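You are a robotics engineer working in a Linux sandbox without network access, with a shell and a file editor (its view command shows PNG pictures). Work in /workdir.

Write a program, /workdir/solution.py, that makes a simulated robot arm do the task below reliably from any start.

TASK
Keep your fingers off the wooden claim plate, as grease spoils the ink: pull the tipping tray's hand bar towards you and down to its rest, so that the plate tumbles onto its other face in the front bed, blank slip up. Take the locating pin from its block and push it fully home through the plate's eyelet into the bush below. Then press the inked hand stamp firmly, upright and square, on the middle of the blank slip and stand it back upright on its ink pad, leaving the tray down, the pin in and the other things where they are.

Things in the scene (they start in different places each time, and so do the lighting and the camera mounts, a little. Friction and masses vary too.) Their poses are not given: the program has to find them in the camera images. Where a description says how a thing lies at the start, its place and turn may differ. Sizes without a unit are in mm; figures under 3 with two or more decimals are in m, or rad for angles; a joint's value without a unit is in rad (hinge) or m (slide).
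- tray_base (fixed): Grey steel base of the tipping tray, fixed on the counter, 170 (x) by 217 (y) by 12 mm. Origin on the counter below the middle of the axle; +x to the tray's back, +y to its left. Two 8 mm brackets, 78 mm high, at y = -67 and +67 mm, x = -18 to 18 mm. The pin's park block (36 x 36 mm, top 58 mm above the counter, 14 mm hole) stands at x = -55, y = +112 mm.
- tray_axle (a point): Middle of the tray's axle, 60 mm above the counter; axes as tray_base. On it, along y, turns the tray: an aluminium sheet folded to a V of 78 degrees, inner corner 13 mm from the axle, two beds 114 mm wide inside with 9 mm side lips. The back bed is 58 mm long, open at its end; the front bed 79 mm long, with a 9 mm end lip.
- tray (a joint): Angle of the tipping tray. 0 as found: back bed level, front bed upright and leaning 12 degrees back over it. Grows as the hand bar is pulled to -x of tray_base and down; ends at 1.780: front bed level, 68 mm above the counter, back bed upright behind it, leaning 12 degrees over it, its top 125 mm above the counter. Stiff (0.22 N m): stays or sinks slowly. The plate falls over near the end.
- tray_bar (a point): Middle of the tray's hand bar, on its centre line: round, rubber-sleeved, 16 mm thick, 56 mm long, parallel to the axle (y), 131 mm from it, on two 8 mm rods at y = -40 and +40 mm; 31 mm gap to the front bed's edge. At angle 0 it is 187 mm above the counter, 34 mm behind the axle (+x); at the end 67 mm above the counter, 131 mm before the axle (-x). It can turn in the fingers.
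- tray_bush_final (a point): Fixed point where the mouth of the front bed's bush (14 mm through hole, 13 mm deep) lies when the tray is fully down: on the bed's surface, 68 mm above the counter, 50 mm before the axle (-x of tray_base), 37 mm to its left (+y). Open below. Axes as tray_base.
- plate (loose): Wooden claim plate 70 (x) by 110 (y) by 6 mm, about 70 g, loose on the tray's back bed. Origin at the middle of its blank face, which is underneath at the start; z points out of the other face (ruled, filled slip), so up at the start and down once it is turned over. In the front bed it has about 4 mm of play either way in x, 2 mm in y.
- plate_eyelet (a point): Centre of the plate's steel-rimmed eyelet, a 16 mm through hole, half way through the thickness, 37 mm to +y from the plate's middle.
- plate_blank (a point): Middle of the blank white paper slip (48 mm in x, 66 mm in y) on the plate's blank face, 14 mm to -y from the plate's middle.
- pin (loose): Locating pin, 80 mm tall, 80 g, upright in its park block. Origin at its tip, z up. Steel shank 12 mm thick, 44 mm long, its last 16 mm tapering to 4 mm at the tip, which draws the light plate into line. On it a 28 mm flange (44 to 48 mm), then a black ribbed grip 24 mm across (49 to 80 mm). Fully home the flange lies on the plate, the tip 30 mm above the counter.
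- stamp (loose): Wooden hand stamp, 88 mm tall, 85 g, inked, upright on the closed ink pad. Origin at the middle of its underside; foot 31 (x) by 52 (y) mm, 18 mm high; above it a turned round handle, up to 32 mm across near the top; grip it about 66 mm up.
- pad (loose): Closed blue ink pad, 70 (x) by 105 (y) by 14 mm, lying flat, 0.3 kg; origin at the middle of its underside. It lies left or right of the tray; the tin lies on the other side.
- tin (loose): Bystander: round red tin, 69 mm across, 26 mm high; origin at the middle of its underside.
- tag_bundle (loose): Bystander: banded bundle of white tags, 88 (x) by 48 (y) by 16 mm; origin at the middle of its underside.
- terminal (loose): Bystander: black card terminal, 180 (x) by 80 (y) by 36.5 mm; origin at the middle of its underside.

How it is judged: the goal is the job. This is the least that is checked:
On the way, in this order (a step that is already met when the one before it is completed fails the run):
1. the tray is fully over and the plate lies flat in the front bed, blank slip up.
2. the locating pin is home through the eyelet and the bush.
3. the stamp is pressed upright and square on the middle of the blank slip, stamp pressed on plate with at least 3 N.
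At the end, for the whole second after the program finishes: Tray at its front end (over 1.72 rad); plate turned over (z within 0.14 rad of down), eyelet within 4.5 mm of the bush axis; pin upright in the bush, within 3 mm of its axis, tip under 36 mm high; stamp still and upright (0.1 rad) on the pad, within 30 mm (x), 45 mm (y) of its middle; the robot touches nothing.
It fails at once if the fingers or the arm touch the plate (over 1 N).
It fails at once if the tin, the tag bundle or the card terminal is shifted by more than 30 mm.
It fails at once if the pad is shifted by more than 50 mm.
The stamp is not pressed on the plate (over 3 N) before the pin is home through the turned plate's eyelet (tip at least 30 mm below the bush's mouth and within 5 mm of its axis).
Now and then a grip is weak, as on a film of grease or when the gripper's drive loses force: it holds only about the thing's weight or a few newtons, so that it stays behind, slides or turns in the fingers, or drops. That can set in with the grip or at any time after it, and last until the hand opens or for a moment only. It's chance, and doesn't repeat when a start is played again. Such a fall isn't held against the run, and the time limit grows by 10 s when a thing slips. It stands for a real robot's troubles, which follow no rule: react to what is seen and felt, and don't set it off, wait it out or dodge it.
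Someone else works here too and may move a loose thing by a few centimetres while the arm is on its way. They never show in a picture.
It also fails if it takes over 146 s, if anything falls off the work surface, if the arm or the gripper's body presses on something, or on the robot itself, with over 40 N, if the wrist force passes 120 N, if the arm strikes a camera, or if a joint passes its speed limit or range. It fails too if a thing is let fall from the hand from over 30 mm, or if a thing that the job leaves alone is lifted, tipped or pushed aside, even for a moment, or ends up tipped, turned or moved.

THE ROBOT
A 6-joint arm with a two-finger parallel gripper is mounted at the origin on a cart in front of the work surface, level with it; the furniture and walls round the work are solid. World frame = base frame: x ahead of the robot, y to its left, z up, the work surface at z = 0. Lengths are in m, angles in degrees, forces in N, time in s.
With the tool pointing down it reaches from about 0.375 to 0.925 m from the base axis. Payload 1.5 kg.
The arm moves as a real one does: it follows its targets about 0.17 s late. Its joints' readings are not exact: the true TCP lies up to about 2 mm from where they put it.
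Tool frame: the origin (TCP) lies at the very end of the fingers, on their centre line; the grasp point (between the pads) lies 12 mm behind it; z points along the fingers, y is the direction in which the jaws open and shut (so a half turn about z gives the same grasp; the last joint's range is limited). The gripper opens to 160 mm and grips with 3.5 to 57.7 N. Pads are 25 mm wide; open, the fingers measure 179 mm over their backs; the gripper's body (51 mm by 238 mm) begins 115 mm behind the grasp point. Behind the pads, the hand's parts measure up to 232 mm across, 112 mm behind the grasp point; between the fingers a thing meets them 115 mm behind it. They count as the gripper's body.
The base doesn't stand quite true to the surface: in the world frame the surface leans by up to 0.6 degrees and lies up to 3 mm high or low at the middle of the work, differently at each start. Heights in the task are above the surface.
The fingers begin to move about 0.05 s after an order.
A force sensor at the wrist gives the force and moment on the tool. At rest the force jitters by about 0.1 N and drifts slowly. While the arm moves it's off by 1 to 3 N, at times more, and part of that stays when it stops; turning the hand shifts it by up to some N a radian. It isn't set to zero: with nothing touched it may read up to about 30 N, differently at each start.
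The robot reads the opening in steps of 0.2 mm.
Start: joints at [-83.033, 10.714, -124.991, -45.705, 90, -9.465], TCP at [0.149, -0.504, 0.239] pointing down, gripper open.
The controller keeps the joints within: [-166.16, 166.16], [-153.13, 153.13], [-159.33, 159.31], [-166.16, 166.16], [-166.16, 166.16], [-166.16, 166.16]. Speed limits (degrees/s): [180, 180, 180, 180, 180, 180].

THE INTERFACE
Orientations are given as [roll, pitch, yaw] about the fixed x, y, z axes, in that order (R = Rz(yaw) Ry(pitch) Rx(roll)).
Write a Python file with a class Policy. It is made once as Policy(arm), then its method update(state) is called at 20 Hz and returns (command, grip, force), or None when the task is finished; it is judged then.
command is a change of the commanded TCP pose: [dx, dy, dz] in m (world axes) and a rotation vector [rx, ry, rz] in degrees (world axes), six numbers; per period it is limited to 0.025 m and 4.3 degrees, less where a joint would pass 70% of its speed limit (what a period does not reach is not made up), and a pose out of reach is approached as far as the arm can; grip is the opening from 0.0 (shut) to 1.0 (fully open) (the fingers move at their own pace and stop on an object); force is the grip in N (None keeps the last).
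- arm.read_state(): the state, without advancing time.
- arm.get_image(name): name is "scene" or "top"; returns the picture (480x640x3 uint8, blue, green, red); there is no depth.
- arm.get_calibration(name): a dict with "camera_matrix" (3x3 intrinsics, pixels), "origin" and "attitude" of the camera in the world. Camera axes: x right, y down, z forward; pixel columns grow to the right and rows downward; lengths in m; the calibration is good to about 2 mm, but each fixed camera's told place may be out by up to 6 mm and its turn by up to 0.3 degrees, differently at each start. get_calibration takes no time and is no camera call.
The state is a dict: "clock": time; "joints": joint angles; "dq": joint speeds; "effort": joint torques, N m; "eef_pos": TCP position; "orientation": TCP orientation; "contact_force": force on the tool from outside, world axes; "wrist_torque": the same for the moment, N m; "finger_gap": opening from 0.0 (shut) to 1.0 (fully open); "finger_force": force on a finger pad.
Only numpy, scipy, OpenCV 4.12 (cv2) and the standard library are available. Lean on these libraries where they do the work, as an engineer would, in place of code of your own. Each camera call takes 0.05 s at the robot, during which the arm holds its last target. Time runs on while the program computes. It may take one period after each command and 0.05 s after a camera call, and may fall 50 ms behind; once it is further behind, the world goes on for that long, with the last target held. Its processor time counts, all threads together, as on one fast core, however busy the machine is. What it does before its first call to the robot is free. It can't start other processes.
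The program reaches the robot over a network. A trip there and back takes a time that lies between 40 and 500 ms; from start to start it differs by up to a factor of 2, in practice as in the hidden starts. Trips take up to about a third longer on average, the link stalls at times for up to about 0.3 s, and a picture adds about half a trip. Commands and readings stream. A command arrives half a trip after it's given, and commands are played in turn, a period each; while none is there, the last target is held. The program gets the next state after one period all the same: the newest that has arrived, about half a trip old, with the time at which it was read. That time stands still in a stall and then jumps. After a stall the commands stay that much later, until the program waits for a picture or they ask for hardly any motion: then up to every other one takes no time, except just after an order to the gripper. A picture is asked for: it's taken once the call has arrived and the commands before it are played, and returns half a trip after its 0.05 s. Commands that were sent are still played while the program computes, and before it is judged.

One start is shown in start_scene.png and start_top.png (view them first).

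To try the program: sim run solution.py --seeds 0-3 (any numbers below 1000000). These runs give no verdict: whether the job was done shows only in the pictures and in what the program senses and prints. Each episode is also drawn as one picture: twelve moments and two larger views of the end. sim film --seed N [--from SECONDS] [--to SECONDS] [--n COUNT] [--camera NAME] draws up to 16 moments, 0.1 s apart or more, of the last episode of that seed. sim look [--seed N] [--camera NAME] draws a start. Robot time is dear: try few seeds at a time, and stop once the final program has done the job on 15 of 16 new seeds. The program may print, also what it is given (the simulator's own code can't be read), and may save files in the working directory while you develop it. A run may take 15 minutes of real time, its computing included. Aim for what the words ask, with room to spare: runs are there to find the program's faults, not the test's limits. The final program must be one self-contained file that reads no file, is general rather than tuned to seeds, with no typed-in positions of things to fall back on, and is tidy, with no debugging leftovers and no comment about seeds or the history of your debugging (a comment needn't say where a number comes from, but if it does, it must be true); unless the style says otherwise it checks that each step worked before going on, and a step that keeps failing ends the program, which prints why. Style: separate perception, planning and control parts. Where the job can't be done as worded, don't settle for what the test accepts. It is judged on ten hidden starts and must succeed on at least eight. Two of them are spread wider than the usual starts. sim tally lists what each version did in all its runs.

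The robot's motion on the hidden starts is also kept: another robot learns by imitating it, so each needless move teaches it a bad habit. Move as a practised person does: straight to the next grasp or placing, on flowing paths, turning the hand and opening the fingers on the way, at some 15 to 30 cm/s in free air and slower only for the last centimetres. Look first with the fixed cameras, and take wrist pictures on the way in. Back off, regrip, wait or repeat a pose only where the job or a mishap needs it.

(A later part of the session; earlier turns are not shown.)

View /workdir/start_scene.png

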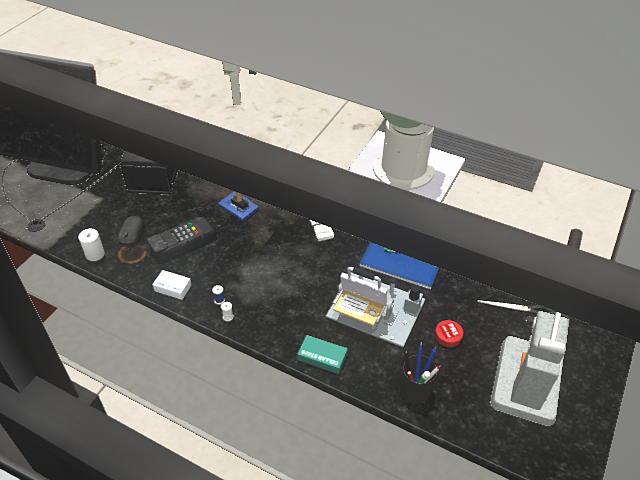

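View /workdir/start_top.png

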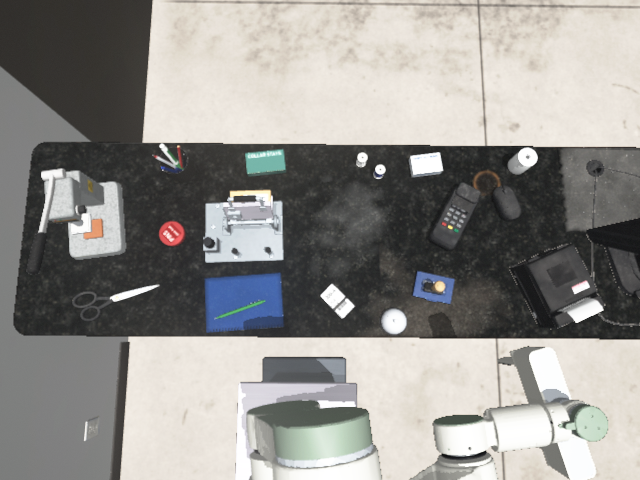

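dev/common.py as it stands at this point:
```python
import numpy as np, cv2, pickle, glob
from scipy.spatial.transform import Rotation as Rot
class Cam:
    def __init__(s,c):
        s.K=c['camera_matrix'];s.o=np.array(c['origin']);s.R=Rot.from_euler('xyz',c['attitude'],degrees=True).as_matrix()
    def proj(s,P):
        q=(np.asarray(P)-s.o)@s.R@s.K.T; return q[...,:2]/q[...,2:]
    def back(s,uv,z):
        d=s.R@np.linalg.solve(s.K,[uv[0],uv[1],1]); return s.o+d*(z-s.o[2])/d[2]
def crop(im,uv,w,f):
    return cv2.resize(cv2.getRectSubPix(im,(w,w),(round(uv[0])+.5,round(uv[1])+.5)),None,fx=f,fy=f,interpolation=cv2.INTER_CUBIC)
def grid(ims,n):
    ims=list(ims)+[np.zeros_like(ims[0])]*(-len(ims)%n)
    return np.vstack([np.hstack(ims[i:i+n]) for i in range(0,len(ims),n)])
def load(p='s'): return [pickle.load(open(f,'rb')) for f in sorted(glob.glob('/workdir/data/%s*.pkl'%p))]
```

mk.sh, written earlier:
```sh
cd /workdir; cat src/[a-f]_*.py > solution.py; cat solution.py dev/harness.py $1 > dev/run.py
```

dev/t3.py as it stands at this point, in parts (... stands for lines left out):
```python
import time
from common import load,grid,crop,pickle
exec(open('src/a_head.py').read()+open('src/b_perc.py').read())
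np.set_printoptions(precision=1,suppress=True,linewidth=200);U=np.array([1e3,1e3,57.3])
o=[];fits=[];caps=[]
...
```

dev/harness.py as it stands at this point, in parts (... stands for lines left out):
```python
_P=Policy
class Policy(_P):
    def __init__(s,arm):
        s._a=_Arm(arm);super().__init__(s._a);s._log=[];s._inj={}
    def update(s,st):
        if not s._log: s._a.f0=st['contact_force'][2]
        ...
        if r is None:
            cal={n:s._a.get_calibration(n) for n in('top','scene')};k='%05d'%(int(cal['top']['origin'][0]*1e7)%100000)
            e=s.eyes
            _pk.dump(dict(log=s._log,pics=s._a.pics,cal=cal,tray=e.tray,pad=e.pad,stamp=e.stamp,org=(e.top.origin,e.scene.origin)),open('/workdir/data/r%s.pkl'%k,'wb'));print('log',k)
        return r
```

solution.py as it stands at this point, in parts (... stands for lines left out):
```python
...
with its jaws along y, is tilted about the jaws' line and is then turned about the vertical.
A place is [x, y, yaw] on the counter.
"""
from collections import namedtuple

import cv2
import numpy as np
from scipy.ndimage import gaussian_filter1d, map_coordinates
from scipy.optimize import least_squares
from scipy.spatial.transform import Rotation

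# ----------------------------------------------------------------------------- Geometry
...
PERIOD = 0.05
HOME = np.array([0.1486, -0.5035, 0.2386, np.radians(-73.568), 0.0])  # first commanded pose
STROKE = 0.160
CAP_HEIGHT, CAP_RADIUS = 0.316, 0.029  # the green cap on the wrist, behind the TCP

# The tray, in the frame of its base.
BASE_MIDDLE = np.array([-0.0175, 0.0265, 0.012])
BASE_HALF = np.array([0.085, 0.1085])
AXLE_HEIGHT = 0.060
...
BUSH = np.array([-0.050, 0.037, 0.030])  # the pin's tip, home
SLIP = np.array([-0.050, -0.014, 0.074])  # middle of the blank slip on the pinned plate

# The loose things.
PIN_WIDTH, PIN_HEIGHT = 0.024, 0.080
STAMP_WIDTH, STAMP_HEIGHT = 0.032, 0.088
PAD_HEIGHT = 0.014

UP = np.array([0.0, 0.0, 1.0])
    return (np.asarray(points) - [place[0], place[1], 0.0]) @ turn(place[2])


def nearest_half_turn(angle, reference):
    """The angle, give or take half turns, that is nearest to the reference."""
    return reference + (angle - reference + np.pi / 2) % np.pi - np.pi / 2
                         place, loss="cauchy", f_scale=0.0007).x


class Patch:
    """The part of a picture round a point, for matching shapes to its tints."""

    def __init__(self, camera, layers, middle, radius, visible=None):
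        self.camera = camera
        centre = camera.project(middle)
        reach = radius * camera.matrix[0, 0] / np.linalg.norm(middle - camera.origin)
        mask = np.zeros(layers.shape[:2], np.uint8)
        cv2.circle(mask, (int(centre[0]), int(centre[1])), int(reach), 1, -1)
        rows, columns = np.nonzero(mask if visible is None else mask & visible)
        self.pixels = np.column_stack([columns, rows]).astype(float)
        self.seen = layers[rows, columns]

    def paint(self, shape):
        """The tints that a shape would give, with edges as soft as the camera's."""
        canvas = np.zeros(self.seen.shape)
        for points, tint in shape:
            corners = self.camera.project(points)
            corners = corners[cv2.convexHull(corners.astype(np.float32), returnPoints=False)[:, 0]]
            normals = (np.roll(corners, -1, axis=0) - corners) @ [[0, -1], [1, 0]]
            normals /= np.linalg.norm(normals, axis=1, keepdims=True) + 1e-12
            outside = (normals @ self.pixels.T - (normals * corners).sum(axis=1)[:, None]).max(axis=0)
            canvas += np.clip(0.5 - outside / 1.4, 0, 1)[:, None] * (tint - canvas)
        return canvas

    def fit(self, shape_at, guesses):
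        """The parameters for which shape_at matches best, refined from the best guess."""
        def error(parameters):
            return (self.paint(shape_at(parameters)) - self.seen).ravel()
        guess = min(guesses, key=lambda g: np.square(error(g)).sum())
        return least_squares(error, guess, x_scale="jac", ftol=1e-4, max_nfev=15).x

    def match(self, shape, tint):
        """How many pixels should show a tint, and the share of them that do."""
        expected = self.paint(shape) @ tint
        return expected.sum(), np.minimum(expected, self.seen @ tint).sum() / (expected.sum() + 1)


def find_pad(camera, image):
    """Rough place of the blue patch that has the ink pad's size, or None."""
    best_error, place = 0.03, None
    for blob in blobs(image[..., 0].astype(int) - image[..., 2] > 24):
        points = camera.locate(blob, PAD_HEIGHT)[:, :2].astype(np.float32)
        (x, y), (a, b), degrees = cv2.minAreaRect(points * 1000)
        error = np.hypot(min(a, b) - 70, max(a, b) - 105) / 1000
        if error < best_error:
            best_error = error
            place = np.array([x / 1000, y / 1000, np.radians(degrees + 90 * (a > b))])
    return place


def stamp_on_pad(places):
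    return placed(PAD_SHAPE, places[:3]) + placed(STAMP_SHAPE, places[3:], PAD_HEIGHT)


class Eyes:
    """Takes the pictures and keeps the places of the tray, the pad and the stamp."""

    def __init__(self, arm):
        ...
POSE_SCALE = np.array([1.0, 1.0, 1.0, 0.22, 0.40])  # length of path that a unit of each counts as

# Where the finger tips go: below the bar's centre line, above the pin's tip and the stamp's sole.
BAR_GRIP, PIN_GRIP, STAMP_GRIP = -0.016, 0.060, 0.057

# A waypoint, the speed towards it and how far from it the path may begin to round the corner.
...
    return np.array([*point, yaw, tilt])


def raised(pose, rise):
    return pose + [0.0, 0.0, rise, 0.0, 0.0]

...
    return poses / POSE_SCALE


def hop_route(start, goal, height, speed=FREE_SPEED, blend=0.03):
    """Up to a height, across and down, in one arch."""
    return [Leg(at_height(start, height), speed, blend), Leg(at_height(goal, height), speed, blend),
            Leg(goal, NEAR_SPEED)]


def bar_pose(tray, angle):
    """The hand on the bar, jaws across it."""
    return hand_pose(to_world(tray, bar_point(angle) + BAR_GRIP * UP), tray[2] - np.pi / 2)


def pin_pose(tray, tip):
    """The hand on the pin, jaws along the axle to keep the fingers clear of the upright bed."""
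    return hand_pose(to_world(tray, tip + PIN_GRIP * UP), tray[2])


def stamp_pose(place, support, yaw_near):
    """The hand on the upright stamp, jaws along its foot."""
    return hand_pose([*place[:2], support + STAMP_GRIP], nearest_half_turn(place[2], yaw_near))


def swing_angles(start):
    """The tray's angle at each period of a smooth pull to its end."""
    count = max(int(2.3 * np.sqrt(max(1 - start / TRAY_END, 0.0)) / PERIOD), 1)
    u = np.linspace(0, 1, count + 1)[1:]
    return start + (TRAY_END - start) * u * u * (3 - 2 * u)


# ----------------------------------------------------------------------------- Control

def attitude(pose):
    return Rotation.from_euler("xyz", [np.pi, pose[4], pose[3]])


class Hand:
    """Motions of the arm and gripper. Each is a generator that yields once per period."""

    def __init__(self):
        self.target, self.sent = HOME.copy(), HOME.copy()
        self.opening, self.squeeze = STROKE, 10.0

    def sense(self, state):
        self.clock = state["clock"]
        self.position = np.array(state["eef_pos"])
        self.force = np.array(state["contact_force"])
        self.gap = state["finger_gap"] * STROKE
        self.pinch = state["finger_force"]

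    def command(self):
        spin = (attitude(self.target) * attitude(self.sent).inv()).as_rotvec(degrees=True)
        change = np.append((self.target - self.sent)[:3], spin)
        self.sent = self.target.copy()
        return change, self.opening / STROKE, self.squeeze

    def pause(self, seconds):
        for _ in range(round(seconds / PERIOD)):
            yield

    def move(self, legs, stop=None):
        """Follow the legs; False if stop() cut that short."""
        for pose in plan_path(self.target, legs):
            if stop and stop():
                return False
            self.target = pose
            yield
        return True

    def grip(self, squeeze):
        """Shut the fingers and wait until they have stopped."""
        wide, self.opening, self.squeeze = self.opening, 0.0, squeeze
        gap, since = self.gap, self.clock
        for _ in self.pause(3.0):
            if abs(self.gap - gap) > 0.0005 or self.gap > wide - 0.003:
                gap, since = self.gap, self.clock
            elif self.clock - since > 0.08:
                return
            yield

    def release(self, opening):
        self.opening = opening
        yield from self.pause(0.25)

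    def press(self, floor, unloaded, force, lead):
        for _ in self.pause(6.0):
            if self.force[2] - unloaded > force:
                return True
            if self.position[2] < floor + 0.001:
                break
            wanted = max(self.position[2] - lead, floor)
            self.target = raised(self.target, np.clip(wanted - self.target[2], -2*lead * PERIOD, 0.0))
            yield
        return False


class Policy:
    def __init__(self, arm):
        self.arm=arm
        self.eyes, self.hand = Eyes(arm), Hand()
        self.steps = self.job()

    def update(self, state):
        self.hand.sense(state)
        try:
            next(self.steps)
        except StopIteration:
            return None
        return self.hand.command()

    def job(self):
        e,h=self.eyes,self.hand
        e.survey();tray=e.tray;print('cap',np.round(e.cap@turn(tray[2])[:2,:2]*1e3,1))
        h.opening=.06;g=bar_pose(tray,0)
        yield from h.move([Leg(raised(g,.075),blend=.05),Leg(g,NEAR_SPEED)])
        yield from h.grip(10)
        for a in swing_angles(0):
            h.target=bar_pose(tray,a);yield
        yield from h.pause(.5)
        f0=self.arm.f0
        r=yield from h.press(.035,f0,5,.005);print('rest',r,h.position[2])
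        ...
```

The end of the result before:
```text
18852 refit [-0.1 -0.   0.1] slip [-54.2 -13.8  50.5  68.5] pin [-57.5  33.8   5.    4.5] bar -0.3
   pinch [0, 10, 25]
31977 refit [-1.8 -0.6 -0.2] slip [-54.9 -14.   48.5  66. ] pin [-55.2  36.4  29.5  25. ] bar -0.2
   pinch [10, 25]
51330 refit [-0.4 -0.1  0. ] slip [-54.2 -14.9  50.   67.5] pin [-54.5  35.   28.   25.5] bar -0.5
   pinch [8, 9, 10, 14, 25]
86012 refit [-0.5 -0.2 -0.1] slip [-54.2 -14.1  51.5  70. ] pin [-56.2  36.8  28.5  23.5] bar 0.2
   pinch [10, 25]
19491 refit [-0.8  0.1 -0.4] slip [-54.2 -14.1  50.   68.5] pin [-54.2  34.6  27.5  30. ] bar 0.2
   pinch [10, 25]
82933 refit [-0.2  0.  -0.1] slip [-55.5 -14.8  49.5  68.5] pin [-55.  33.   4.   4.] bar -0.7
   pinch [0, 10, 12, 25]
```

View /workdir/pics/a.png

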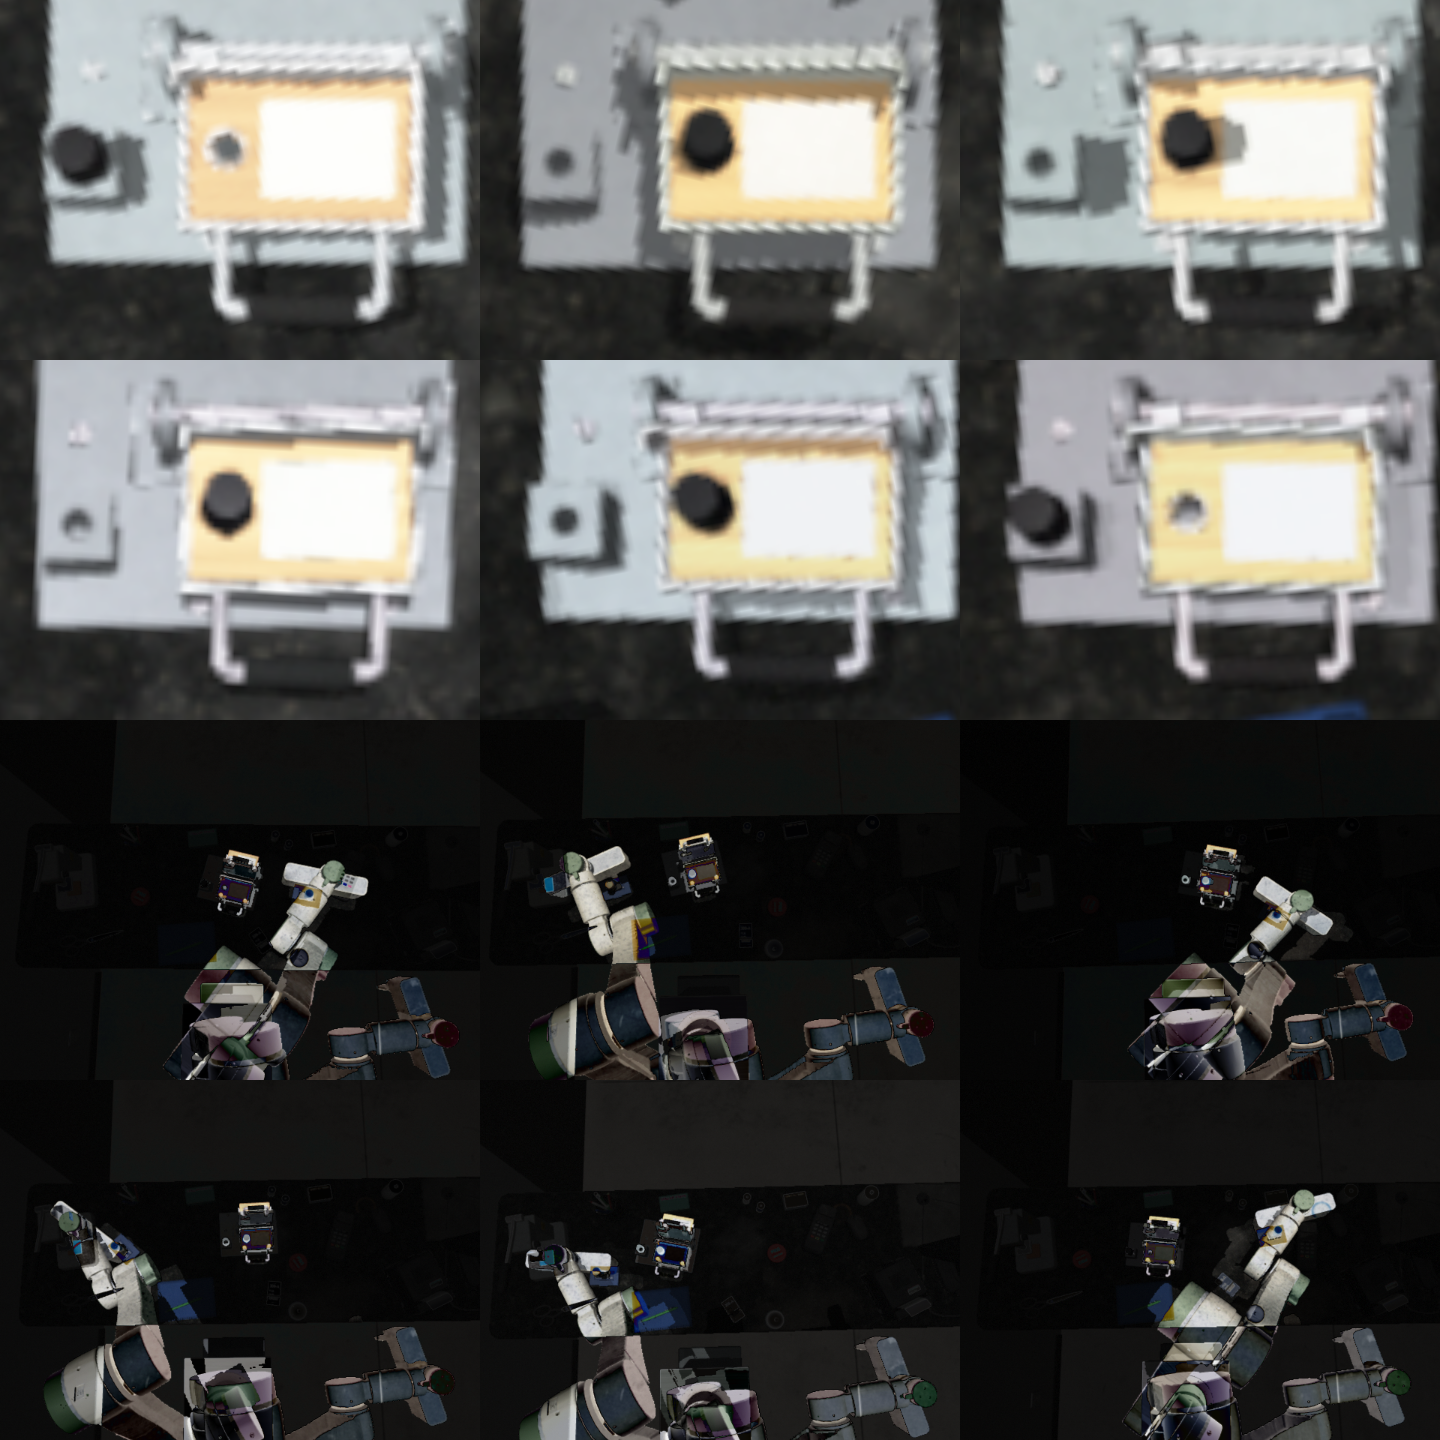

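```bash
cd /workdir; sed -i 's/CAP_HEIGHT, CAP_RADIUS = 0.316/CAP_HEIGHT, CAP_RADIUS = 0.312/; s/\[-0.0175, 0.0265/[-0.0142, 0.0267/; s/STAMP_WIDTH, STAMP_HEIGHT = 0.032/STAMP_WIDTH, STAMP_HEIGHT = 0.030/' src/a_head.py
python3 - <<'E'
s=open('src/b_perc.py').read()
a=s.index('def tints');b=s.index('def blobs')
s=s[:a]+'''def deep_blue(image):
    blue, _, red = cv2.split(image.astype(np.float32))
    return np.clip((blue - red - 4) / 32, 0, 1) * (red < 0.82 * blue)


def tints(image):
    """How blue and how wood-coloured each pixel is, from 0 to 1. Lettering on blue is blue."""
    blue, green, red = cv2.split(image.astype(np.float32))
    wood = np.minimum((red - blue - 18) / 40, (green - blue - 4) / 16)
    pad = deep_blue(image)
    amid = cv2.morphologyEx(pad, cv2.MORPH_CLOSE, np.ones((17, 17))) > 0.4
    lettering = amid * np.minimum((blue - 95) / 40, (blue - red + 25) / 15)
    return np.clip(np.dstack([np.maximum(pad, lettering), wood]), 0, 1)


'''+s[b:]
s=s.replace("blobs(image[..., 0].astype(int) - image[..., 2] > 24)","blobs(deep_blue(image) > 0.4)")
s=s.replace('''        return least_squares(error, guess, x_scale="jac", ftol=1e-4, max_nfev=15).x
''','''        return least_squares(error, guess, x_scale="jac", ftol=1e-4, max_nfev=15).x

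    def slide(self, shape, tint, point):
        """The level offset that best lays one tint of a shape, about a point, on the picture."""
        corner = self.pixels.min(axis=0)
        columns, rows = (self.pixels - corner).astype(int).T
        seen, model = np.zeros((2, rows.max() + 1, columns.max() + 1))
        seen[rows, columns], model[rows, columns] = self.seen @ tint, self.paint(shape) @ tint
        overlap = correlate(seen, model, method="fft")
        lag = np.subtract(np.unravel_index(overlap.argmax(), overlap.shape), seen.shape)[::-1] + 1
        return self.camera.locate(self.camera.project(point) + lag, point[2]) - point
''')
open('src/b_perc.py','w').write(s)
E
python3 - <<'E'
s=open('/workdir/src/b_perc.py').read()
a=s.index('class Patch');b=s.index('def find_pad')
s=s[:a]+'''class Patch:
    """The part of a picture round a point, for matching shapes to its tints."""

    def __init__(self, camera, layers, usable, middle, radius):
        self.camera = camera
        reach = radius * camera.matrix[0, 0] / np.linalg.norm(middle - camera.origin)
        corners = camera.project(middle) + [[-reach], [reach]]
        (left, top), (right, bottom) = corners.clip(0, layers.shape[1::-1]).astype(int)
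        rows, columns = np.mgrid[top:bottom, left:right]
        self.size = rows.shape
        self.pixels = np.array([columns.ravel(), rows.ravel()], float)
        self.usable = usable[rows, columns].reshape(-1, 1)
        self.seen = layers[rows, columns].reshape(-1, 2) * self.usable

    def paint(self, shape):
        """The tints that a shape would give, with edges as soft as the camera's."""
        canvas = np.zeros(self.seen.shape)
        for points, tint in shape:
            corners = self.camera.project(points)
            corners = corners[cv2.convexHull(corners.astype(np.float32), returnPoints=False)[:, 0]]
            normals = (np.roll(corners, -1, axis=0) - corners) @ [[0, -1], [1, 0]]
            normals /= np.linalg.norm(normals, axis=1, keepdims=True) + 1e-12
            outside = (normals @ self.pixels - (normals * corners).sum(axis=1)[:, None]).max(axis=0)
            canvas += np.clip(0.5 - outside / 1.4, 0, 1)[:, None] * (tint - canvas)
        return canvas

    def error(self, shape):
        return (self.paint(shape) * self.usable - self.seen).ravel()

    def cost(self, shape):
        return np.square(self.error(shape)).sum()

    def slide(self, shape, tint, point):
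        """The level offset of a point on a shape that best lays one of its tints on the picture."""
        overlap = correlate((self.seen @ tint).reshape(self.size),
                            (self.paint(shape) @ tint).reshape(self.size), method="fft")
        lag = np.subtract(np.unravel_index(overlap.argmax(), overlap.shape), self.size)[::-1] + 1
        return self.camera.locate(self.camera.project(point) + lag, point[2]) - point

    def fit(self, shape_at, guesses):
        """The parameters for which shape_at matches best, refined from the best guess."""
        guess = min(guesses, key=lambda g: self.cost(shape_at(g)))
        return least_squares(lambda p: self.error(shape_at(p)), guess,
                             x_scale="jac", ftol=1e-4, max_nfev=15).x

    def shows(self, shape, tint):
        """Whether a tint of the shape is there; None if too little of it would be in view."""
        expected = self.paint(shape) @ tint
        in_view = expected * self.usable[:, 0]
        if in_view.sum() < 0.08 * expected.sum() + 1:
            return None
        return np.minimum(in_view, self.seen @ tint).sum() > 0.55 * in_view.sum()


'''+s[b:]
s=s[:s.index('def stamp_on_pad')]+'''def support_under(point, pad):
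    """Height of the pad or the counter, whichever lies under a point."""
    on_pad = (np.abs(to_local(pad, [*point[:2], 0.0])[:2]) < PAD_HALF).all()
    return PAD_HEIGHT if on_pad else 0.0


def standing_stamp(pad, stamp):
    return placed(PAD_SHAPE, pad) + placed(STAMP_SHAPE, stamp, support_under(stamp, pad))


def lying_stamp(pad, head):
    """The stamp on its side, with its knob at the place head and pointing along that one's x."""
    laid = [((points - KNOB * UP)[:, ::-1], tint) for points, tint in STAMP_SHAPE]
    return placed(PAD_SHAPE, pad) + placed(laid, head, support_under(head, pad) + STAMP_WIDTH / 2)


def turned(place, sweep, count):
    """The place at evenly spread turns, beginning with its own."""
    return [place + sweep * k / count * UP for k in range(count)]


def fit_pad(patch, pad, in_front=()):
    """The pad's place, which may be some centimetres from the given one."""
    moved = pad + patch.slide(placed(PAD_SHAPE, pad), BLUE, to_world(pad, PAD_HEIGHT * UP))
    return patch.fit(lambda p: placed(PAD_SHAPE, p) + list(in_front),
                     [pad] + turned(moved, np.pi, 9))


def fit_pad_and_stamp(patch, pad, stamp):
    """Their places, each of which may be some centimetres from the given one."""
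    knob = to_world(stamp, (support_under(stamp, pad) + KNOB) * UP)
    moved = stamp + patch.slide(standing_stamp(pad, stamp), WOOD, knob)
    pad = fit_pad(patch, pad, placed(STAMP_SHAPE, moved, PAD_HEIGHT))
    return pad, patch.fit(lambda s: standing_stamp(pad, s), [stamp] + turned(moved, np.pi, 9))


'''
open('/workdir/src/b_perc.py','w').write(s)
s=open('/workdir/src/a_head.py').read()
s=s.replace('PAD_HEIGHT = 0.014','KNOB = 0.073  # height of the middle of the stamp\'s knob\nPAD_HALF, PAD_HEIGHT = np.array([0.035, 0.0525]), 0.014').replace('from scipy.spatial','from scipy.signal import correlate\nfrom scipy.spatial').replace('import namedtuple','import deque, namedtuple')
s=s.replace('def nearest_half_turn','''def apart(a, b):
    """Level distance between two points, places or poses."""
    return np.hypot(a[0] - b[0], a[1] - b[1])


def nearest_half_turn''')
open('/workdir/src/a_head.py','w').write(s)
E
cat > src/c_eyes.py <<'E'
class Eyes:
    """Takes the pictures and keeps the places of the tray, the pad and the stamp."""

    def __init__(self, arm):
        self.arm = arm
        self.cameras = {name: Camera(arm.get_calibration(name)) for name in ("top", "scene")}
        self.top, self.scene = self.cameras.values()
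        self.usable = {}  # for each camera, the pixels where pad and stamp can be told
        self.first_view = self.tray = self.pad = self.stamp = None

    def patch(self, name, image, place, radius=0.12):
        return Patch(self.cameras[name], tints(image), self.usable[name],
                     to_world(place, 0.04 * UP), radius)

    def survey(self):
        """Find everything, with the top camera trued on the wrist and the other one on that."""
        images = {name: self.arm.get_image(name) for name in self.cameras}
        top = self.first_view = images["top"]
        self.usable = {"top": np.ones(top.shape[:2], bool), "scene": clear_view(images["scene"])}
        self.top.shift(wrist_cap_error(self.top, top, self.arm.read_state()))
        self.tray = find_tray(self.top, top)
        rough = find_pad(self.top, top)
        if rough is None:
            raise Failure("the ink pad is not to be seen")
        patch = self.patch("top", top, rough, 0.08)
        self.pad, self.stamp = fit_pad_and_stamp(patch, rough, rough)
        if not patch.shows(standing_stamp(self.pad, self.stamp), WOOD):
            raise Failure("the stamp is not to be seen on its pad")

        patch = self.patch("scene", images["scene"], self.pad, 0.10)
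        pad, stamp = fit_pad_and_stamp(patch, self.pad, self.stamp)
        if patch.shows(standing_stamp(pad, stamp), WOOD) and apart(stamp, self.stamp) < 0.04:
            self.scene.shift(self.stamp - stamp)
            difference = nearest_half_turn(stamp[2] - self.stamp[2], 0.0)
            if abs(difference) < 0.2:
                self.stamp[2] += difference / 2
        else:
            self.usable["scene"][:] = False

        # Other blue or wooden things must not be taken for the pad or the stamp later on.
        around = to_world(self.pad, box(0.085, 0.12, 0.0, 0.11))
        for name, camera in self.cameras.items():
            others = (tints(images[name]).max(axis=2) > 0.4).astype(np.uint8)
            cv2.fillConvexPoly(others, cv2.convexHull(camera.project(around).astype(np.int32)), 0)
            self.usable[name] &= cv2.dilate(others, None) == 0

    def correct(self, offset):
        """Move all that was seen by an offset, in the tray's axes, that the hand has felt."""
        offset = turn(self.tray[2]) @ offset
        for camera in self.cameras.values():
            camera.shift(offset)
        self.tray, self.pad, self.stamp = (p + offset for p in (self.tray, self.pad, self.stamp))

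    def tray_angle(self):
        """The angle at which both cameras show the bar's dark sleeve between its bright ends."""
        angles = np.linspace(0.0, TRAY_END, 120)
        bar = np.array([bar_point(angle) for angle in angles])[:, None]
        along = np.outer([-0.035, 0.035, -0.02, -0.01, 0.0, 0.01, 0.02], [0, 1, 0])
        score = 0.0
        for name, camera in self.cameras.items():
            grey = camera.sample(self.arm.get_image(name).min(axis=2),
                                 to_world(self.tray, bar + along))
            score += grey[:, :2].min(axis=1) - grey[:, 2:].max(axis=1)
        return angles[gaussian_filter1d(score, 2.0).argmax()]

    def plate_is_over(self):
        """Whether the plate's wooden rim and its slip show at the front of the front bed."""
        image = self.arm.get_image("top")
        self.track_stamp("top", image)
        strip = level_grid(np.arange(-0.086, -0.059, 0.002), np.arange(-0.04, 0.012, 0.002), SLIP[2])
        wood = self.top.sample(tints(image)[..., 1], to_world(self.tray, strip)).mean(axis=1)
        return wood.max() > 0.3 and wood[-1] < 0.5 * wood.max()

    def track_stamp(self, name, image):
        """Follow the upright stamp; False if it is gone, None if this camera cannot tell."""
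        patch = self.patch(name, image, self.stamp)
        if patch.shows(standing_stamp(self.pad, self.stamp), WOOD) is None:
            return None
        pad, stamp = fit_pad_and_stamp(patch, self.pad, self.stamp)
        shape = standing_stamp(pad, stamp)
        if not (patch.shows(shape, WOOD) and patch.shows(shape, BLUE)):
            return False
        if apart(stamp, self.stamp) > 0.004 or abs(np.sin(stamp[2] - self.stamp[2])) > 0.17:
            self.pad, self.stamp = pad, stamp
        return True

    def stamp_stands(self):
        """Look at the stamp under the hand; False if it does not stand about where it did."""
        stands = self.track_stamp("scene", self.arm.get_image("scene"))
        if stands is None:
            self.track_stamp("top", self.arm.get_image("top"))  # the arm may well be in its way
        return stands is not False

    def track_pad(self, stamp, height):
        """Look at the pad under the stamp that the hand holds over it."""
        patch = self.patch("scene", self.arm.get_image("scene"), self.pad)
        held = placed(STAMP_SHAPE, stamp, height)
        pad = fit_pad(patch, self.pad, held)
        if patch.shows(placed(PAD_SHAPE, pad) + held, BLUE) and apart(pad, self.pad) > 0.008:
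            self.pad = pad

    def search_stamp(self):
        """Seek a lost stamp. Returns its knob's place if it lies, and None if it stands."""
        image = self.arm.get_image("top")
        self.pad = fit_pad(self.patch("top", image, self.pad), self.pad)
        findings = []
        for blob in blobs((tints(image)[..., 1] > 0.5) & self.usable["top"]):
            middle = self.top.locate(blob.mean(axis=0), SLIP[2])
            on_plate = apart(middle, to_world(self.tray, SLIP)) < 0.05
            if on_plate or not 50 < len(blob) < 400 or apart(middle, self.tray) > 0.7:
                continue
            patch = self.patch("top", image, middle, 0.08)
            for model, height in ((standing_stamp, 0.08), (lying_stamp, 0.02)):
                guess = self.top.locate(blob.mean(axis=0), height) * [1, 1, 0]
                shape_at = partial(model, self.pad)
                place = patch.fit(shape_at, [g + patch.slide(shape_at(g), WOOD, guess + height * UP)
                                             for g in turned(guess, 2 * np.pi, 18)])
                if patch.shows(shape_at(place), WOOD):
                    gain = patch.cost(placed(PAD_SHAPE, self.pad)) - patch.cost(shape_at(place))
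                    findings.append((gain, model is lying_stamp, place))
        if not findings:
            raise Failure("the stamp is lost: it is not to be seen on the pad or the counter")
        _, lies, place = max(findings, key=lambda finding: finding[0])
        if lies:
            return place
        self.stamp = place
        return None

    def search_pin(self):
        self.arm.get_image("top");self.arm.get_image("scene")
        raise Failure("pin lost")


E
sed -i 's/^from collections import deque, namedtuple/&\nfrom functools import partial/' src/a_head.py
python3 - <<'E'
s=open('/workdir/src/d_plan.py').read()
s=s.replace('-0.016, 0.060, 0.057','-0.014, 0.058, 0.056')
s=s[:s.index('def hop_route')]+'''def bar_pose(tray, angle):
    """The hand on the bar, jaws across it."""
    return hand_pose(to_world(tray, bar_point(angle) + BAR_GRIP * UP), tray[2] - np.pi / 2)


def pin_pose(tray, tip):
    """The hand on the pin, jaws along the axle to keep the fingers clear of the upright bed."""
    return hand_pose(to_world(tray, tip + PIN_GRIP * UP), tray[2])


def stamp_pose(tray, stamp, support):
    """The hand on the upright stamp, jaws along its foot, turned as little as can be."""
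    return hand_pose([*stamp[:2], support + STAMP_GRIP], nearest_half_turn(stamp[2], tray[2]))


def slip_pose(tray):
    """The hand on the stamp when that stands square on the slip."""
    return hand_pose(to_world(tray, SLIP + STAMP_GRIP * UP), tray[2])


def swing_path(tray, start):
    """One pose per period of a smooth pull from an angle to the tray's end."""
    count = int(2.3 * np.sqrt(max(1 - start / TRAY_END, 0.0)) / PERIOD) + 1
    u = np.linspace(0, 1, count + 1)[1:]
    return [bar_pose(tray, angle) for angle in start + (TRAY_END - start) * u * u * (3 - 2 * u)]


def travel_route(start, goal, height):
    """Up to a clear height and from there straight to a goal in free air."""
    if apart(start, goal) < 0.03:
        height = goal[2]
    height = max(height, goal[2], start[2])
    return [Leg(at_height(start, height), blend=0.035), Leg(goal, blend=0.02)]


def descent_route(start, goal):
    """From about above a goal down to it."""
    return [Leg(at_height(goal, start[2]), blend=0.012), Leg(goal, NEAR_SPEED)]


def aside_route(start):
    """To the nearer side, where the arm hides nothing on the counter from the top camera."""
    goal = hand_pose([0.27, np.copysign(0.42, start[1] - 0.1), 0.25], start[3])
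    return [Leg(at_height(start, max(start[2], 0.2)), blend=0.03), Leg(goal)]


def pin_route(start, home):
    """Straight up out of the block, over the tray's lip and down to just short of home."""
    clear = PIN_GRIP + 0.100
    return [Leg(at_height(start, clear), 0.16, 0.028), Leg(at_height(home, clear), 0.16, 0.018),
            Leg(raised(home, 0.002), FIT_SPEED)]


def gate_pose(tray, pad):
    """Where the stamp passes the tray's side: before the upright bed, over the pin or the lip."""
    left = to_local(tray, [*pad[:2], 0.0])[1] > 0
    sole = [-0.056, 0.085, 0.134] if left else [-0.058, -0.095, 0.110]
    return hand_pose(to_world(tray, sole + STAMP_GRIP * UP), tray[2])


def to_slip_route(tray, start):
    gate, goal = gate_pose(tray, start), slip_pose(tray)
    return [Leg(raised(start, 0.07), CARRY_SPEED, 0.05), Leg(gate, CARRY_SPEED, 0.04),
            Leg(at_height(goal, gate[2]), CARRY_SPEED, 0.02), Leg(raised(goal, 0.016), NEAR_SPEED),
            Leg(raised(goal, 0.005), FIT_SPEED)]


def from_slip_route(tray, start, goal):
    gate = raised(gate_pose(tray, goal), max(start[2] - slip_pose(tray)[2], 0.0))
    return [Leg(at_height(start, gate[2]), CARRY_SPEED, 0.02), Leg(gate, CARRY_SPEED, 0.04),
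            Leg(raised(goal, 0.04), CARRY_SPEED, 0.04), Leg(goal, NEAR_SPEED)]


def tray_clearance(tray, pose):
    """Least distance from the open fingers and the gripper's body to the tipped tray."""
    fingers = [[x, y, -z] for x in (-0.012, 0.012) for y in (-0.036, 0.036)
               for z in np.arange(0.0, 0.13, 0.015)]
    body = [[x, y, -z] for x in (-0.026, 0.026) for y in np.linspace(-0.119, 0.119, 13)
            for z in (0.125, 0.16, 0.2)]
    points = to_local(tray, attitude(pose).apply(fingers + body) + pose[:3])[:, None]
    low, high = TRAY_BLOCKS[:, :3], TRAY_BLOCKS[:, 3:]
    return np.maximum(low - points, points - high).max(axis=2).min()


def righting_poses(tray, head, support, socket):
    """Hand poses that take a lying thing by its head and bring that to a point, upright.

    The hand leans towards the head for the grasp and the other way after a quarter turn about
    its jaws' line. None if the tray leaves no room for either pose.
    """
    bearing = np.arctan2(head[1], head[0])
    yaw = nearest_half_turn(head[2], bearing)
    side = np.sign(np.cos(yaw - head[2]))
    for lean in np.radians([40, 30]):
        tip = 0.0125 * np.sin(lean) + 0.001
        below = 0.015 - tip
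        point = to_world(head, [-below * np.tan(lean), 0.0, support + tip])
        pick = hand_pose(point, yaw, side * lean)
        # Leaning across the arm's reach and towards the middle keeps the wrist in free space.
        across = np.arctan2(socket[1], socket[0])
        inward = -np.sign(across)
        for way in (inward, -inward):
            facing = across + side * way * np.pi / 2
            point = socket - turn(facing) @ [side * below, 0.0, below * np.tan(lean)]
            stand = hand_pose(point, facing, side * (lean - np.pi / 2))
            if min(tray_clearance(tray, pick), tray_clearance(tray, stand)) > 0.002:
                return pick, stand
    return None


'''
s=s.replace('def raised(','''def attitude(pose):
    return Rotation.from_euler("xyz", [np.pi, pose[4], pose[3]])


def raised(''')
open('/workdir/src/d_plan.py','w').write(s)
s=open('/workdir/src/a_head.py').read()
s=s.replace('''
# The loose things.''','''TRAY_BLOCKS = np.array([[-0.094, -0.061, 0.0, 0.0, 0.061, 0.078],  # front bed; low and high corner
                        [-0.025, -0.073, 0.0, 0.02, 0.073, 0.126],  # upright bed and brackets
                        [-0.140, -0.045, 0.0, -0.09, 0.045, 0.076],  # bar
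                        [-0.073, 0.094, 0.0, -0.037, 0.130, 0.058]])  # park block

# The loose things.''')
open('/workdir/src/a_head.py','w').write(s)
E
cat > src/e_hand.py <<'E'
# ----------------------------------------------------------------------------- Control

BAR_SQUEEZE, CARRY_SQUEEZE, HARD_SQUEEZE = 10.0, 25.0, 45.0
TOUCH_FORCE, FIRM_FORCE, BLOCK_FORCE, KNOCK_FORCE = 4.0, 8.0, 10.0, 35.0
TRIES = 5


class Hand:
    """Motions of the arm and the gripper. Each is a generator that yields once per period."""

    def __init__(self):
        self.target, self.sent = HOME.copy(), HOME.copy()
        self.opening, self.squeeze = STROKE, BAR_SQUEEZE
        self.forces = deque(maxlen=20)
        self.clock = self.position = self.force = self.free_force = self.gap = self.pinch = None

    def sense(self, state):
        self.clock = state["clock"]
        self.position = np.array(state["eef_pos"])
        self.force = np.array(state["contact_force"])
        self.gap, self.pinch = state["finger_gap"] * STROKE, state["finger_force"]
        self.forces.append(self.force)
        if self.free_force is None:
            self.tare()

    def command(self):
        spin = (attitude(self.target) * attitude(self.sent).inv()).as_rotvec(degrees=True)
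        change = np.append((self.target - self.sent)[:3], spin)
        self.sent = self.target.copy()
        return change, self.opening / STROKE, self.squeeze

    def tare(self):
        """Take the force of the last second as that of a hand that touches nothing."""
        self.free_force = np.median(self.forces, axis=0)

    @property
    def load(self):
        return self.force - self.free_force

    @property
    def empty(self):
        """Whether the fingers have shut on nothing."""
        return self.opening == 0.0 and self.gap < 0.010

    @property
    def blocked(self):
        held_up = self.load[2] > BLOCK_FORCE and self.target[2] < self.position[2] - 0.003
        return held_up or np.linalg.norm(self.load) > KNOCK_FORCE

    def holds(self, width):
        """Whether the fingers have a thing of that width, with the force that was ordered."""
        return abs(self.gap - width) < 0.003 and self.pinch > 0.7 * self.squeeze

    def relax(self):
        """Stop pushing: aim for where the hand is."""
        self.target = hand_pose(self.position, *self.target[3:])

    def pause(self, seconds):
        for _ in range(round(seconds / PERIOD)):
            yield

    def follow(self, path, opening=None, open_above=0.0):
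        """Play a path, setting the opening on the way; False if blocked or the thing is lost."""
        for pose in path:
            if self.blocked:
                self.relax()
                return False
            if self.empty:
                return False
            if opening is not None and pose[2] > open_above:
                self.opening = opening
            self.target = pose
            yield
        return True

    def move(self, legs, opening=None, open_above=0.0):
        return (yield from self.follow(plan_path(self.target, legs), opening, open_above))

    def travel(self, legs, opening=None, open_above=0.0):
        """A move of the open hand that nothing should be in the way of."""
        if not (yield from self.move(legs, opening, open_above)):
            raise Failure("the hand ran into something on its way")

    def grip(self, squeeze):
        """Shut the fingers and wait until they have stopped."""
        self.tare()
        wide, self.opening, self.squeeze = self.opening, 0.0, squeeze
        gap, since, was_open = self.gap, self.clock, False
        for _ in self.pause(3.0):
            is_open = self.gap > wide - 0.003
            was_open = was_open or is_open
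            if is_open or not was_open or abs(self.gap - gap) > 0.0005:
                gap, since = self.gap, self.clock
            elif self.clock - since > 0.08:
                return
            yield

    def release(self, opening):
        seconds = 0.22 + max(opening - self.gap, 0.0) / 0.18
        self.opening = opening
        yield from self.pause(seconds)

    def touch_down(self, floor, lead=0.0025):
        """Creep down until something bears; False if nothing does above the floor.

        The target never leads the measured height by more than lead, which bounds the force
        however late the readings are.
        """
        start = self.target[2]
        for _ in self.pause(3.0 + 1.2 * (start - floor) / lead):
            if self.empty:
                return False
            if self.load[2] > TOUCH_FORCE and self.position[2] < start + 0.03:
                return True
            if self.position[2] < floor:
                return False
            wanted = min(self.position[2], start) - lead - self.target[2]
            self.target = raised(self.target, np.clip(wanted, -1.8 * lead * PERIOD, 0.0))
            yield
        return False

    def press(self, spot, depth=0.0035):
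        """Bear down on what was touched; True once that was felt to be firm for a while.

        The arm gives outwards under an upward load, so the target is drawn in to match.
        """
        outward = np.append(spot[:2], 0.0) / np.hypot(*spot[:2])
        rest = hand_pose([*spot[:2], self.position[2]], *self.target[3:])
        loaded = rest - hand_pose(depth * (UP + 0.8 * outward), 0.0)
        since, firm = self.clock, False
        for _ in self.pause(2.0):
            self.target = self.target + 0.4 * (loaded - self.target)
            if self.load[2] < FIRM_FORCE:
                since = self.clock
            firm = self.clock - since > 0.3
            if firm or self.empty:
                break
            yield
        self.target = rest
        return firm


E
cat > src/f_job.py <<'E'
class Policy:
    """Runs the steps of the job, checks each and repeats one that went wrong."""

    def __init__(self, arm):
        self.eyes, self.hand = Eyes(arm), Hand()
        self.steps = self.job()

    def update(self, state):
        self.hand.sense(state)
        try:
            next(self.steps)
        except StopIteration:
            print("Done: plate turned, pinned and stamped; stamp back on its pad.")
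            return None
        except Failure as failure:
            print(f"Stopped: {failure}.")
            return None
        return self.hand.command()

    def job(self):
        self.eyes.survey()
        yield from self.tip_tray()
        yield from self.pin_plate()
        yield from self.stamp_slip()

    def note(self, mishap):
        print(f"{self.hand.clock:.1f} s: {mishap}")

    # The tray

    def tip_tray(self):
        """Pull the bar over to its rest; ends above the pin, from where the plate is checked."""
        eyes, hand = self.eyes, self.hand
        angle = 0.0
        grasp = bar_pose(eyes.tray, angle)
        route = [Leg(raised(grasp, 0.075), blend=0.045), Leg(grasp, NEAR_SPEED)]
        for _ in range(TRIES):
            # Once the tray is well over, the front bed's edge is close behind one finger.
            yield from hand.travel(route, 0.05 if angle < 0.9 else 0.034)
            yield from hand.grip(BAR_SQUEEZE)
            rest = bar_pose(eyes.tray, TRAY_END)
            if ((yield from hand.follow(swing_path(eyes.tray, angle)))
                    and (yield from self.seat_bar(rest))):
                break
            self.note("the bar slipped or stuck")
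            still_between = not hand.empty and apart(hand.position, rest) < 0.01
            yield from hand.release(0.034)
            if still_between:
                angle, route = TRAY_END, [Leg(rest, NEAR_SPEED)]
            else:
                yield from hand.travel(aside_route(raised(hand.target, 0.06)))
                angle = eyes.tray_angle()
                grasp = bar_pose(eyes.tray, angle)
                route = [Leg(at_height(grasp, 0.24), blend=0.03), Leg(grasp, NEAR_SPEED)]
        else:
            raise Failure("the tray's bar does not come down to its rest")

        # The bar has drawn the yielding arm to where it truly is.
        felt = to_local(eyes.tray, hand.position) - bar_point(TRAY_END)
        eyes.correct([felt[0], 0.0, 0.0])
        hand.relax()
        yield from hand.release(0.032)
        above_pin = at_height(pin_pose(eyes.tray, PARK), 0.115)
        yield from hand.travel(travel_route(hand.target, above_pin, 0.125), 0.054, open_above=0.1)
        if not any(eyes.plate_is_over() for _ in range(2)):
            raise Failure("the tray is down, but the plate is not seen lying in the front bed")

    def seat_bar(self, rest):
        """Bring the bar down on its rest. It rolls in the fingers, so the height has to be felt."""
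        hand = self.hand
        yield from hand.move([Leg(raised(rest, -0.003), 0.008)])
        return (yield from hand.touch_down(rest[2] - 0.018, lead=0.005))

    # The pin

    def pin_plate(self):
        """Move the pin from its block to the bush and press it home."""
        eyes, hand = self.eyes, self.hand
        seat = PARK
        route = [Leg(pin_pose(eyes.tray, seat), NEAR_SPEED)]
        for _ in range(TRIES + 1):
            if (yield from hand.move(route, 0.054 if seat is PARK else 0.044)):
                yield from hand.grip(CARRY_SQUEEZE)
            had_it = hand.opening == 0.0 and abs(hand.gap - PIN_WIDTH) < 0.003
            if hand.holds(PIN_WIDTH):
                if (seat is BUSH or (yield from self.carry_pin())) and (yield from self.seat_pin()):
                    yield from hand.release(0.040)
                    return
            self.note("the pin is not in the hand" if hand.empty else "the grip on the pin is poor")
            seat, route = yield from self.regain_pin(had_it)
        raise Failure("the pin does not go home")

    def carry_pin(self):
        """Take the gripped pin to the bush; True if its shank went in."""
        eyes, hand = self.eyes, self.hand
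        # The parked pin draws the hand sideways too, but for its millimetre of play.
        felt = (to_local(eyes.tray, hand.position) - PARK)[1]
        eyes.correct([0.0, felt + np.clip(felt, -0.001, 0.001), 0.0])
        home = pin_pose(eyes.tray, BUSH)
        route = pin_route(pin_pose(eyes.tray, PARK), home)
        for bearing in np.radians([180, 0, 90, 270, 135, 225, 45, 315]):
            if (yield from hand.move(route)):
                return True
            if hand.empty or apart(hand.position, home) > 0.012:
                return False
            if hand.position[2] < home[2] + 0.022:
                return True
            self.note("the pin's tip missed the hole")
            beside = pin_pose(eyes.tray, BUSH + turn(bearing) @ [0.004, 0.0, 0.0])
            route = [Leg(raised(hand.target, 0.008), FIT_SPEED, 0.003),
                     Leg(at_height(beside, hand.target[2] + 0.008), FIT_SPEED)]
            yield from hand.move(route)
            yield from hand.pause(0.6)
            route = [Leg(raised(beside, 0.002), FIT_SPEED / 2)]
        raise Failure("the pin's tip does not find the hole")

    def seat_pin(self):
        """Press the pin down; True if its flange bears firmly at the height of the plate."""
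        hand = self.hand
        home = pin_pose(self.eyes.tray, BUSH)
        return ((yield from hand.touch_down(home[2] - 0.004))
                and (yield from hand.press(hand.target))
                and abs(hand.position[2] - home[2]) < 0.004)

    def regain_pin(self, had_it):
        """Where the pin stands after a mishap, and the route to grip it there."""
        eyes, hand = self.eyes, self.hand
        seat = next((s for s in (PARK, BUSH)
                     if had_it and apart(hand.position, pin_pose(eyes.tray, s)) < 0.008), None)
        still_between = seat is not None and not hand.empty
        if seat is None and had_it and not hand.empty:
            raise Failure("the pin struck something on its way")
        yield from hand.release(0.044)
        if seat is None:
            yield from hand.travel(aside_route(hand.target))
            seat, head = eyes.search_pin()
            if seat is None:
                seat = PARK
        grasp = pin_pose(eyes.tray, seat)
        route = [] if still_between else travel_route(hand.target, raised(grasp, 0.05), 0.14)
        return seat, route + [Leg(grasp, NEAR_SPEED)]

    # The stamp

    def stamp_slip(self):
        """Stamp the slip and stand the stamp back on its pad."""
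        eyes, hand = self.eyes, self.hand
        stamped = False
        grasp = yield from self.approach_stamp()
        for _ in range(TRIES + 1):
            on_slip = apart(grasp, slip_pose(eyes.tray)) < 0.01
            if (yield from hand.move(descent_route(hand.target, grasp))):
                yield from hand.grip(CARRY_SQUEEZE)
            had_it = hand.opening == 0.0 and not hand.empty
            carrying = hand.holds(STAMP_WIDTH)
            # Off the pad the dark foot's turn cannot be seen, so the stamp goes there first.
            if carrying and not stamped and (on_slip or support_under(grasp, eyes.pad)):
                stamped = carrying = yield from self.press_stamp(on_slip)
                on_slip = True
            if carrying and (yield from self.return_stamp(on_slip)):
                yield from hand.release(0.05)
                grasp = yield from self.approach_stamp()
            else:
                self.note("the stamp is not in the hand" if hand.empty
                          else "the grip on the stamp is poor")
                grasp = yield from self.regain_stamp(grasp, had_it)
            if stamped and (np.abs(to_local(eyes.pad, grasp[:3])[:2]) < PAD_HALF - 0.018).all():
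                return
        raise Failure("the stamp does not get back on its pad" if stamped
                      else "the slip does not get stamped")

    def approach_stamp(self, lost=False):
        """Go above the stamp and see that it stands there; returns the pose to grip it in."""
        eyes, hand = self.eyes, self.hand
        for _ in range(TRIES):
            sure = False
            if lost:
                yield from hand.travel(aside_route(hand.target))
                head = eyes.search_stamp()
                sure = head is None
                if not sure:
                    self.note("the stamp lies on its side")
                    socket = to_world(eyes.pad, (PAD_HEIGHT + KNOB) * UP)
                    yield from self.stand_up("stamp", head, support_under(head, eyes.pad), socket)
                    continue
            above = at_height(stamp_pose(eyes.tray, eyes.stamp, 0.0), PAD_HEIGHT + STAMP_HEIGHT + 0.022)
            yield from hand.travel(travel_route(hand.target, above, 0.155), 0.07, open_above=0.12)
            if eyes.stamp_stands() or sure:
                return stamp_pose(eyes.tray, eyes.stamp, support_under(eyes.stamp, eyes.pad))
            self.note("the stamp is not where it was")
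            lost = True
        raise Failure("the stamp cannot be stood upright")

    def press_stamp(self, on_slip):
        """Take the gripped stamp to the slip and press it; True if that was firm."""
        hand, tray = self.hand, self.eyes.tray
        goal = slip_pose(tray)
        if not on_slip and (yield from hand.move(to_slip_route(tray, hand.target))):
            hand.tare()
        return (apart(hand.target, goal) < 0.008
                and (yield from hand.touch_down(goal[2] - 0.008))
                and (yield from hand.press(goal)))

    def return_stamp(self, on_slip):
        """Take the gripped stamp to the pad's middle and set it down; True if it bears there."""
        eyes, hand = self.eyes, self.hand
        start = hand.target
        sag = max(start[2] - slip_pose(eyes.tray)[2], 0.0) if on_slip else 0.0
        height = PAD_HEIGHT + STAMP_GRIP
        above = hand_pose([*eyes.pad[:2], height + sag + 0.018], start[3])
        route = (from_slip_route(eyes.tray, start, above) if on_slip
                 else [Leg(at_height(start, above[2]), NEAR_SPEED, 0.01), Leg(above, NEAR_SPEED)])
        if not (yield from hand.move(route)):
            return False
        eyes.track_pad(above[[0, 1, 3]], PAD_HEIGHT + 0.018)
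        eyes.stamp = np.append(eyes.pad[:2], start[3])
        hand.tare()
        goal = hand_pose([*eyes.pad[:2], height + sag + 0.002], start[3])
        yield from hand.move([Leg(at_height(goal, above[2]), NEAR_SPEED, 0.006), Leg(goal, FIT_SPEED)])
        if not (yield from hand.touch_down(height - 0.008, lead=0.002)):
            return False
        hand.target = at_height(goal, hand.position[2])
        return True

    def regain_stamp(self, grasp, had_it):
        """After a mishap: the pose to grip the stamp in, with the open hand at or above it."""
        eyes, hand = self.eyes, self.hand
        on_slip = slip_pose(eyes.tray)
        last_seen = stamp_pose(eyes.tray, eyes.stamp, support_under(eyes.stamp, eyes.pad))
        stand = next((pose for pose in (on_slip, last_seen) if apart(hand.position, pose) < 0.012
                      and hand.position[2] < pose[2] + 0.065), None)
        still_between = had_it and not hand.empty
        if still_between and stand is None:
            raise Failure("the stamp struck something on its way")
        yield from hand.release(0.06)
        if stand is on_slip and had_it:
            if not still_between:
                yield from hand.travel(travel_route(hand.target, raised(on_slip, 0.05), 0.0))
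            return on_slip
        return (yield from self.approach_stamp(lost=stand is not last_seen))

    # A fallen thing

    def stand_up(self, name, head, support, socket):
        """Take a lying thing by its head and stand it so that the head comes to the socket."""
        hand = self.hand
        poses = righting_poses(self.eyes.tray, head, support, socket)
        if poses is None:
            raise Failure(f"the {name} has fallen where the hand has no room to take it")
        pick, stand = poses
        yield from hand.travel([Leg(at_height(pick, 0.2), blend=0.04), Leg(raised(pick, 0.05))], 0.052)
        yield from hand.pause(0.8)
        hand.tare()
        yield from hand.move([Leg(raised(pick, 0.006), FIT_SPEED)])
        yield from hand.touch_down(pick[2] - 0.02)
        yield from hand.move([Leg(at_height(pick, hand.position[2] + 0.001), FIT_SPEED)])
        yield from hand.grip(HARD_SQUEEZE)
        route = [Leg(at_height(pick, 0.23), CARRY_SPEED, 0.03),
                 Leg(at_height(stand, 0.23), CARRY_SPEED, 0.03), Leg(raised(stand, 0.06), NEAR_SPEED)]
        if (yield from hand.move(route)):
            hand.tare()
            yield from hand.move([Leg(raised(stand, 0.008), FIT_SPEED)])
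            yield from hand.touch_down(stand[2] - 0.012)
            hand.relax()
        elif not hand.empty:
            raise Failure(f"the {name} struck something while it was stood up")
        yield from hand.release(0.06)
        clear = at_height(hand.target, max(hand.target[2], 0.17))
        upright = hand_pose(raised(clear, 0.04)[:3], np.arctan2(clear[1], clear[0]))
        yield from hand.travel([Leg(clear, blend=0.03), Leg(upright)])
E
python3 - <<'E'
s=open('/workdir/dev/harness.py').read()
s=s.replace("s._log=[];s._inj={}","""s._log=[];s._inj={};s._notes=[]
        e=s.eyes;c=e.correct;t=e.track_stamp
        def corr(o): s._notes.append('felt%s'%np.round(np.array(o[:2])*1e3,1));c(o)
        def trk(n,im):
            b=e.stamp.copy();r=t(n,im);d=e.stamp-b;s._notes.append('%s:%s%s'%(n,r,np.round(d*[1e3,1e3,57.3],1) if d.any() else ''));return r
        e.correct=corr;e.track_stamp=trk""").replace("print('log',k)","print('log',k,*s._notes)")
open('/workdir/dev/harness.py','w').write(s)
E
cat > dev/t5.py <<'E'
import time,pickle,glob
from common import load
exec(open('solution.py').read())
np.set_printoptions(precision=1,suppress=True,linewidth=200);U=np.array([1e3,1e3,57.3])
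class A:
    def __init__(s,d): s.d=d
    def get_calibration(s,n): return s.d[n+'_cal']
    def get_image(s,n): return s.d[n]
    def read_state(s): return s.d['state']
for d in load():
    t=time.process_time();e=Eyes(A(d));e.survey();t1=time.process_time();r=e.stamp_stands()
    print(e.tray*U,e.pad*U,e.stamp*U,e.usable['scene'].any(),r,'%.2f'%e.tray_angle(),e.plate_is_over(),'%.2f %.2f'%(t1-t,time.process_time()-t1))
    s=stamp_pose(e.tray,e.stamp,.014);P=plan_path(s,to_slip_route(e.tray,s));assert np.isfinite(P).all()
    P=plan_path(raised(s,.05),descent_route(raised(s,.05),s));assert np.isfinite(P).all() and np.allclose(P[-1],s)
    P=plan_path(s,descent_route(s,s));assert np.isfinite(P).all() and len(P)<5
print(len(plan_path(s,[Leg(s)])), np.diff(plan_path(s,travel_route(s,raised(s,.05),.155))[:,2])*1e3)
E
sh dev/mk.sh; OMP_NUM_THREADS=1 OPENBLAS_NUM_THREADS=1 python3 dev/t5.py
```

```text
[604.8 -37.  -14.1] [ 544.2 -294.2  166.6] [ 541.2 -289.5  169.5] True True 0.00 False 0.40 0.11
[ 628.  -108.6    2.6] [556.6 390.7 134.8] [555.2 397.8 142.2] True True 0.00 False 0.38 0.11
[ 610.8 -123.3  -11.8] [ 442.6 -333.2  149.2] [ 438.3 -327.6  143.5] True True 0.00 False 0.39 0.11
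[592.2  77.1  -6.4] [ 610.5 -338.4   10.8] [ 614.  -346.7   14.2] True True 0.00 False 0.37 0.09
[579.  -12.9  -3.5] [ 519.4 -272.    49.5] [ 522.4 -279.6   55.2] True True 0.00 False 0.37 0.11
[610.4  92.4 -12.4] [495.3 357.7 177.7] [501.1 361.1 176. ] True True 0.00 False 0.37 0.11
[603.3  65.1  -7.7] [513.8 343.7   2.4] [509.4 345.3  -6.1] True True 0.00 False 0.37 0.11
Traceback (most recent call last):
  File "/workdir/dev/t5.py", line 11, in <module>
    t=time.process_time();e=Eyes(A(d));e.survey();t1=time.process_time();r=e.stamp_stands()
                                       ~~~~~~~~^^
  File "<string>", line 384, in survey
Failure: the stamp is not to be seen on its pad
```

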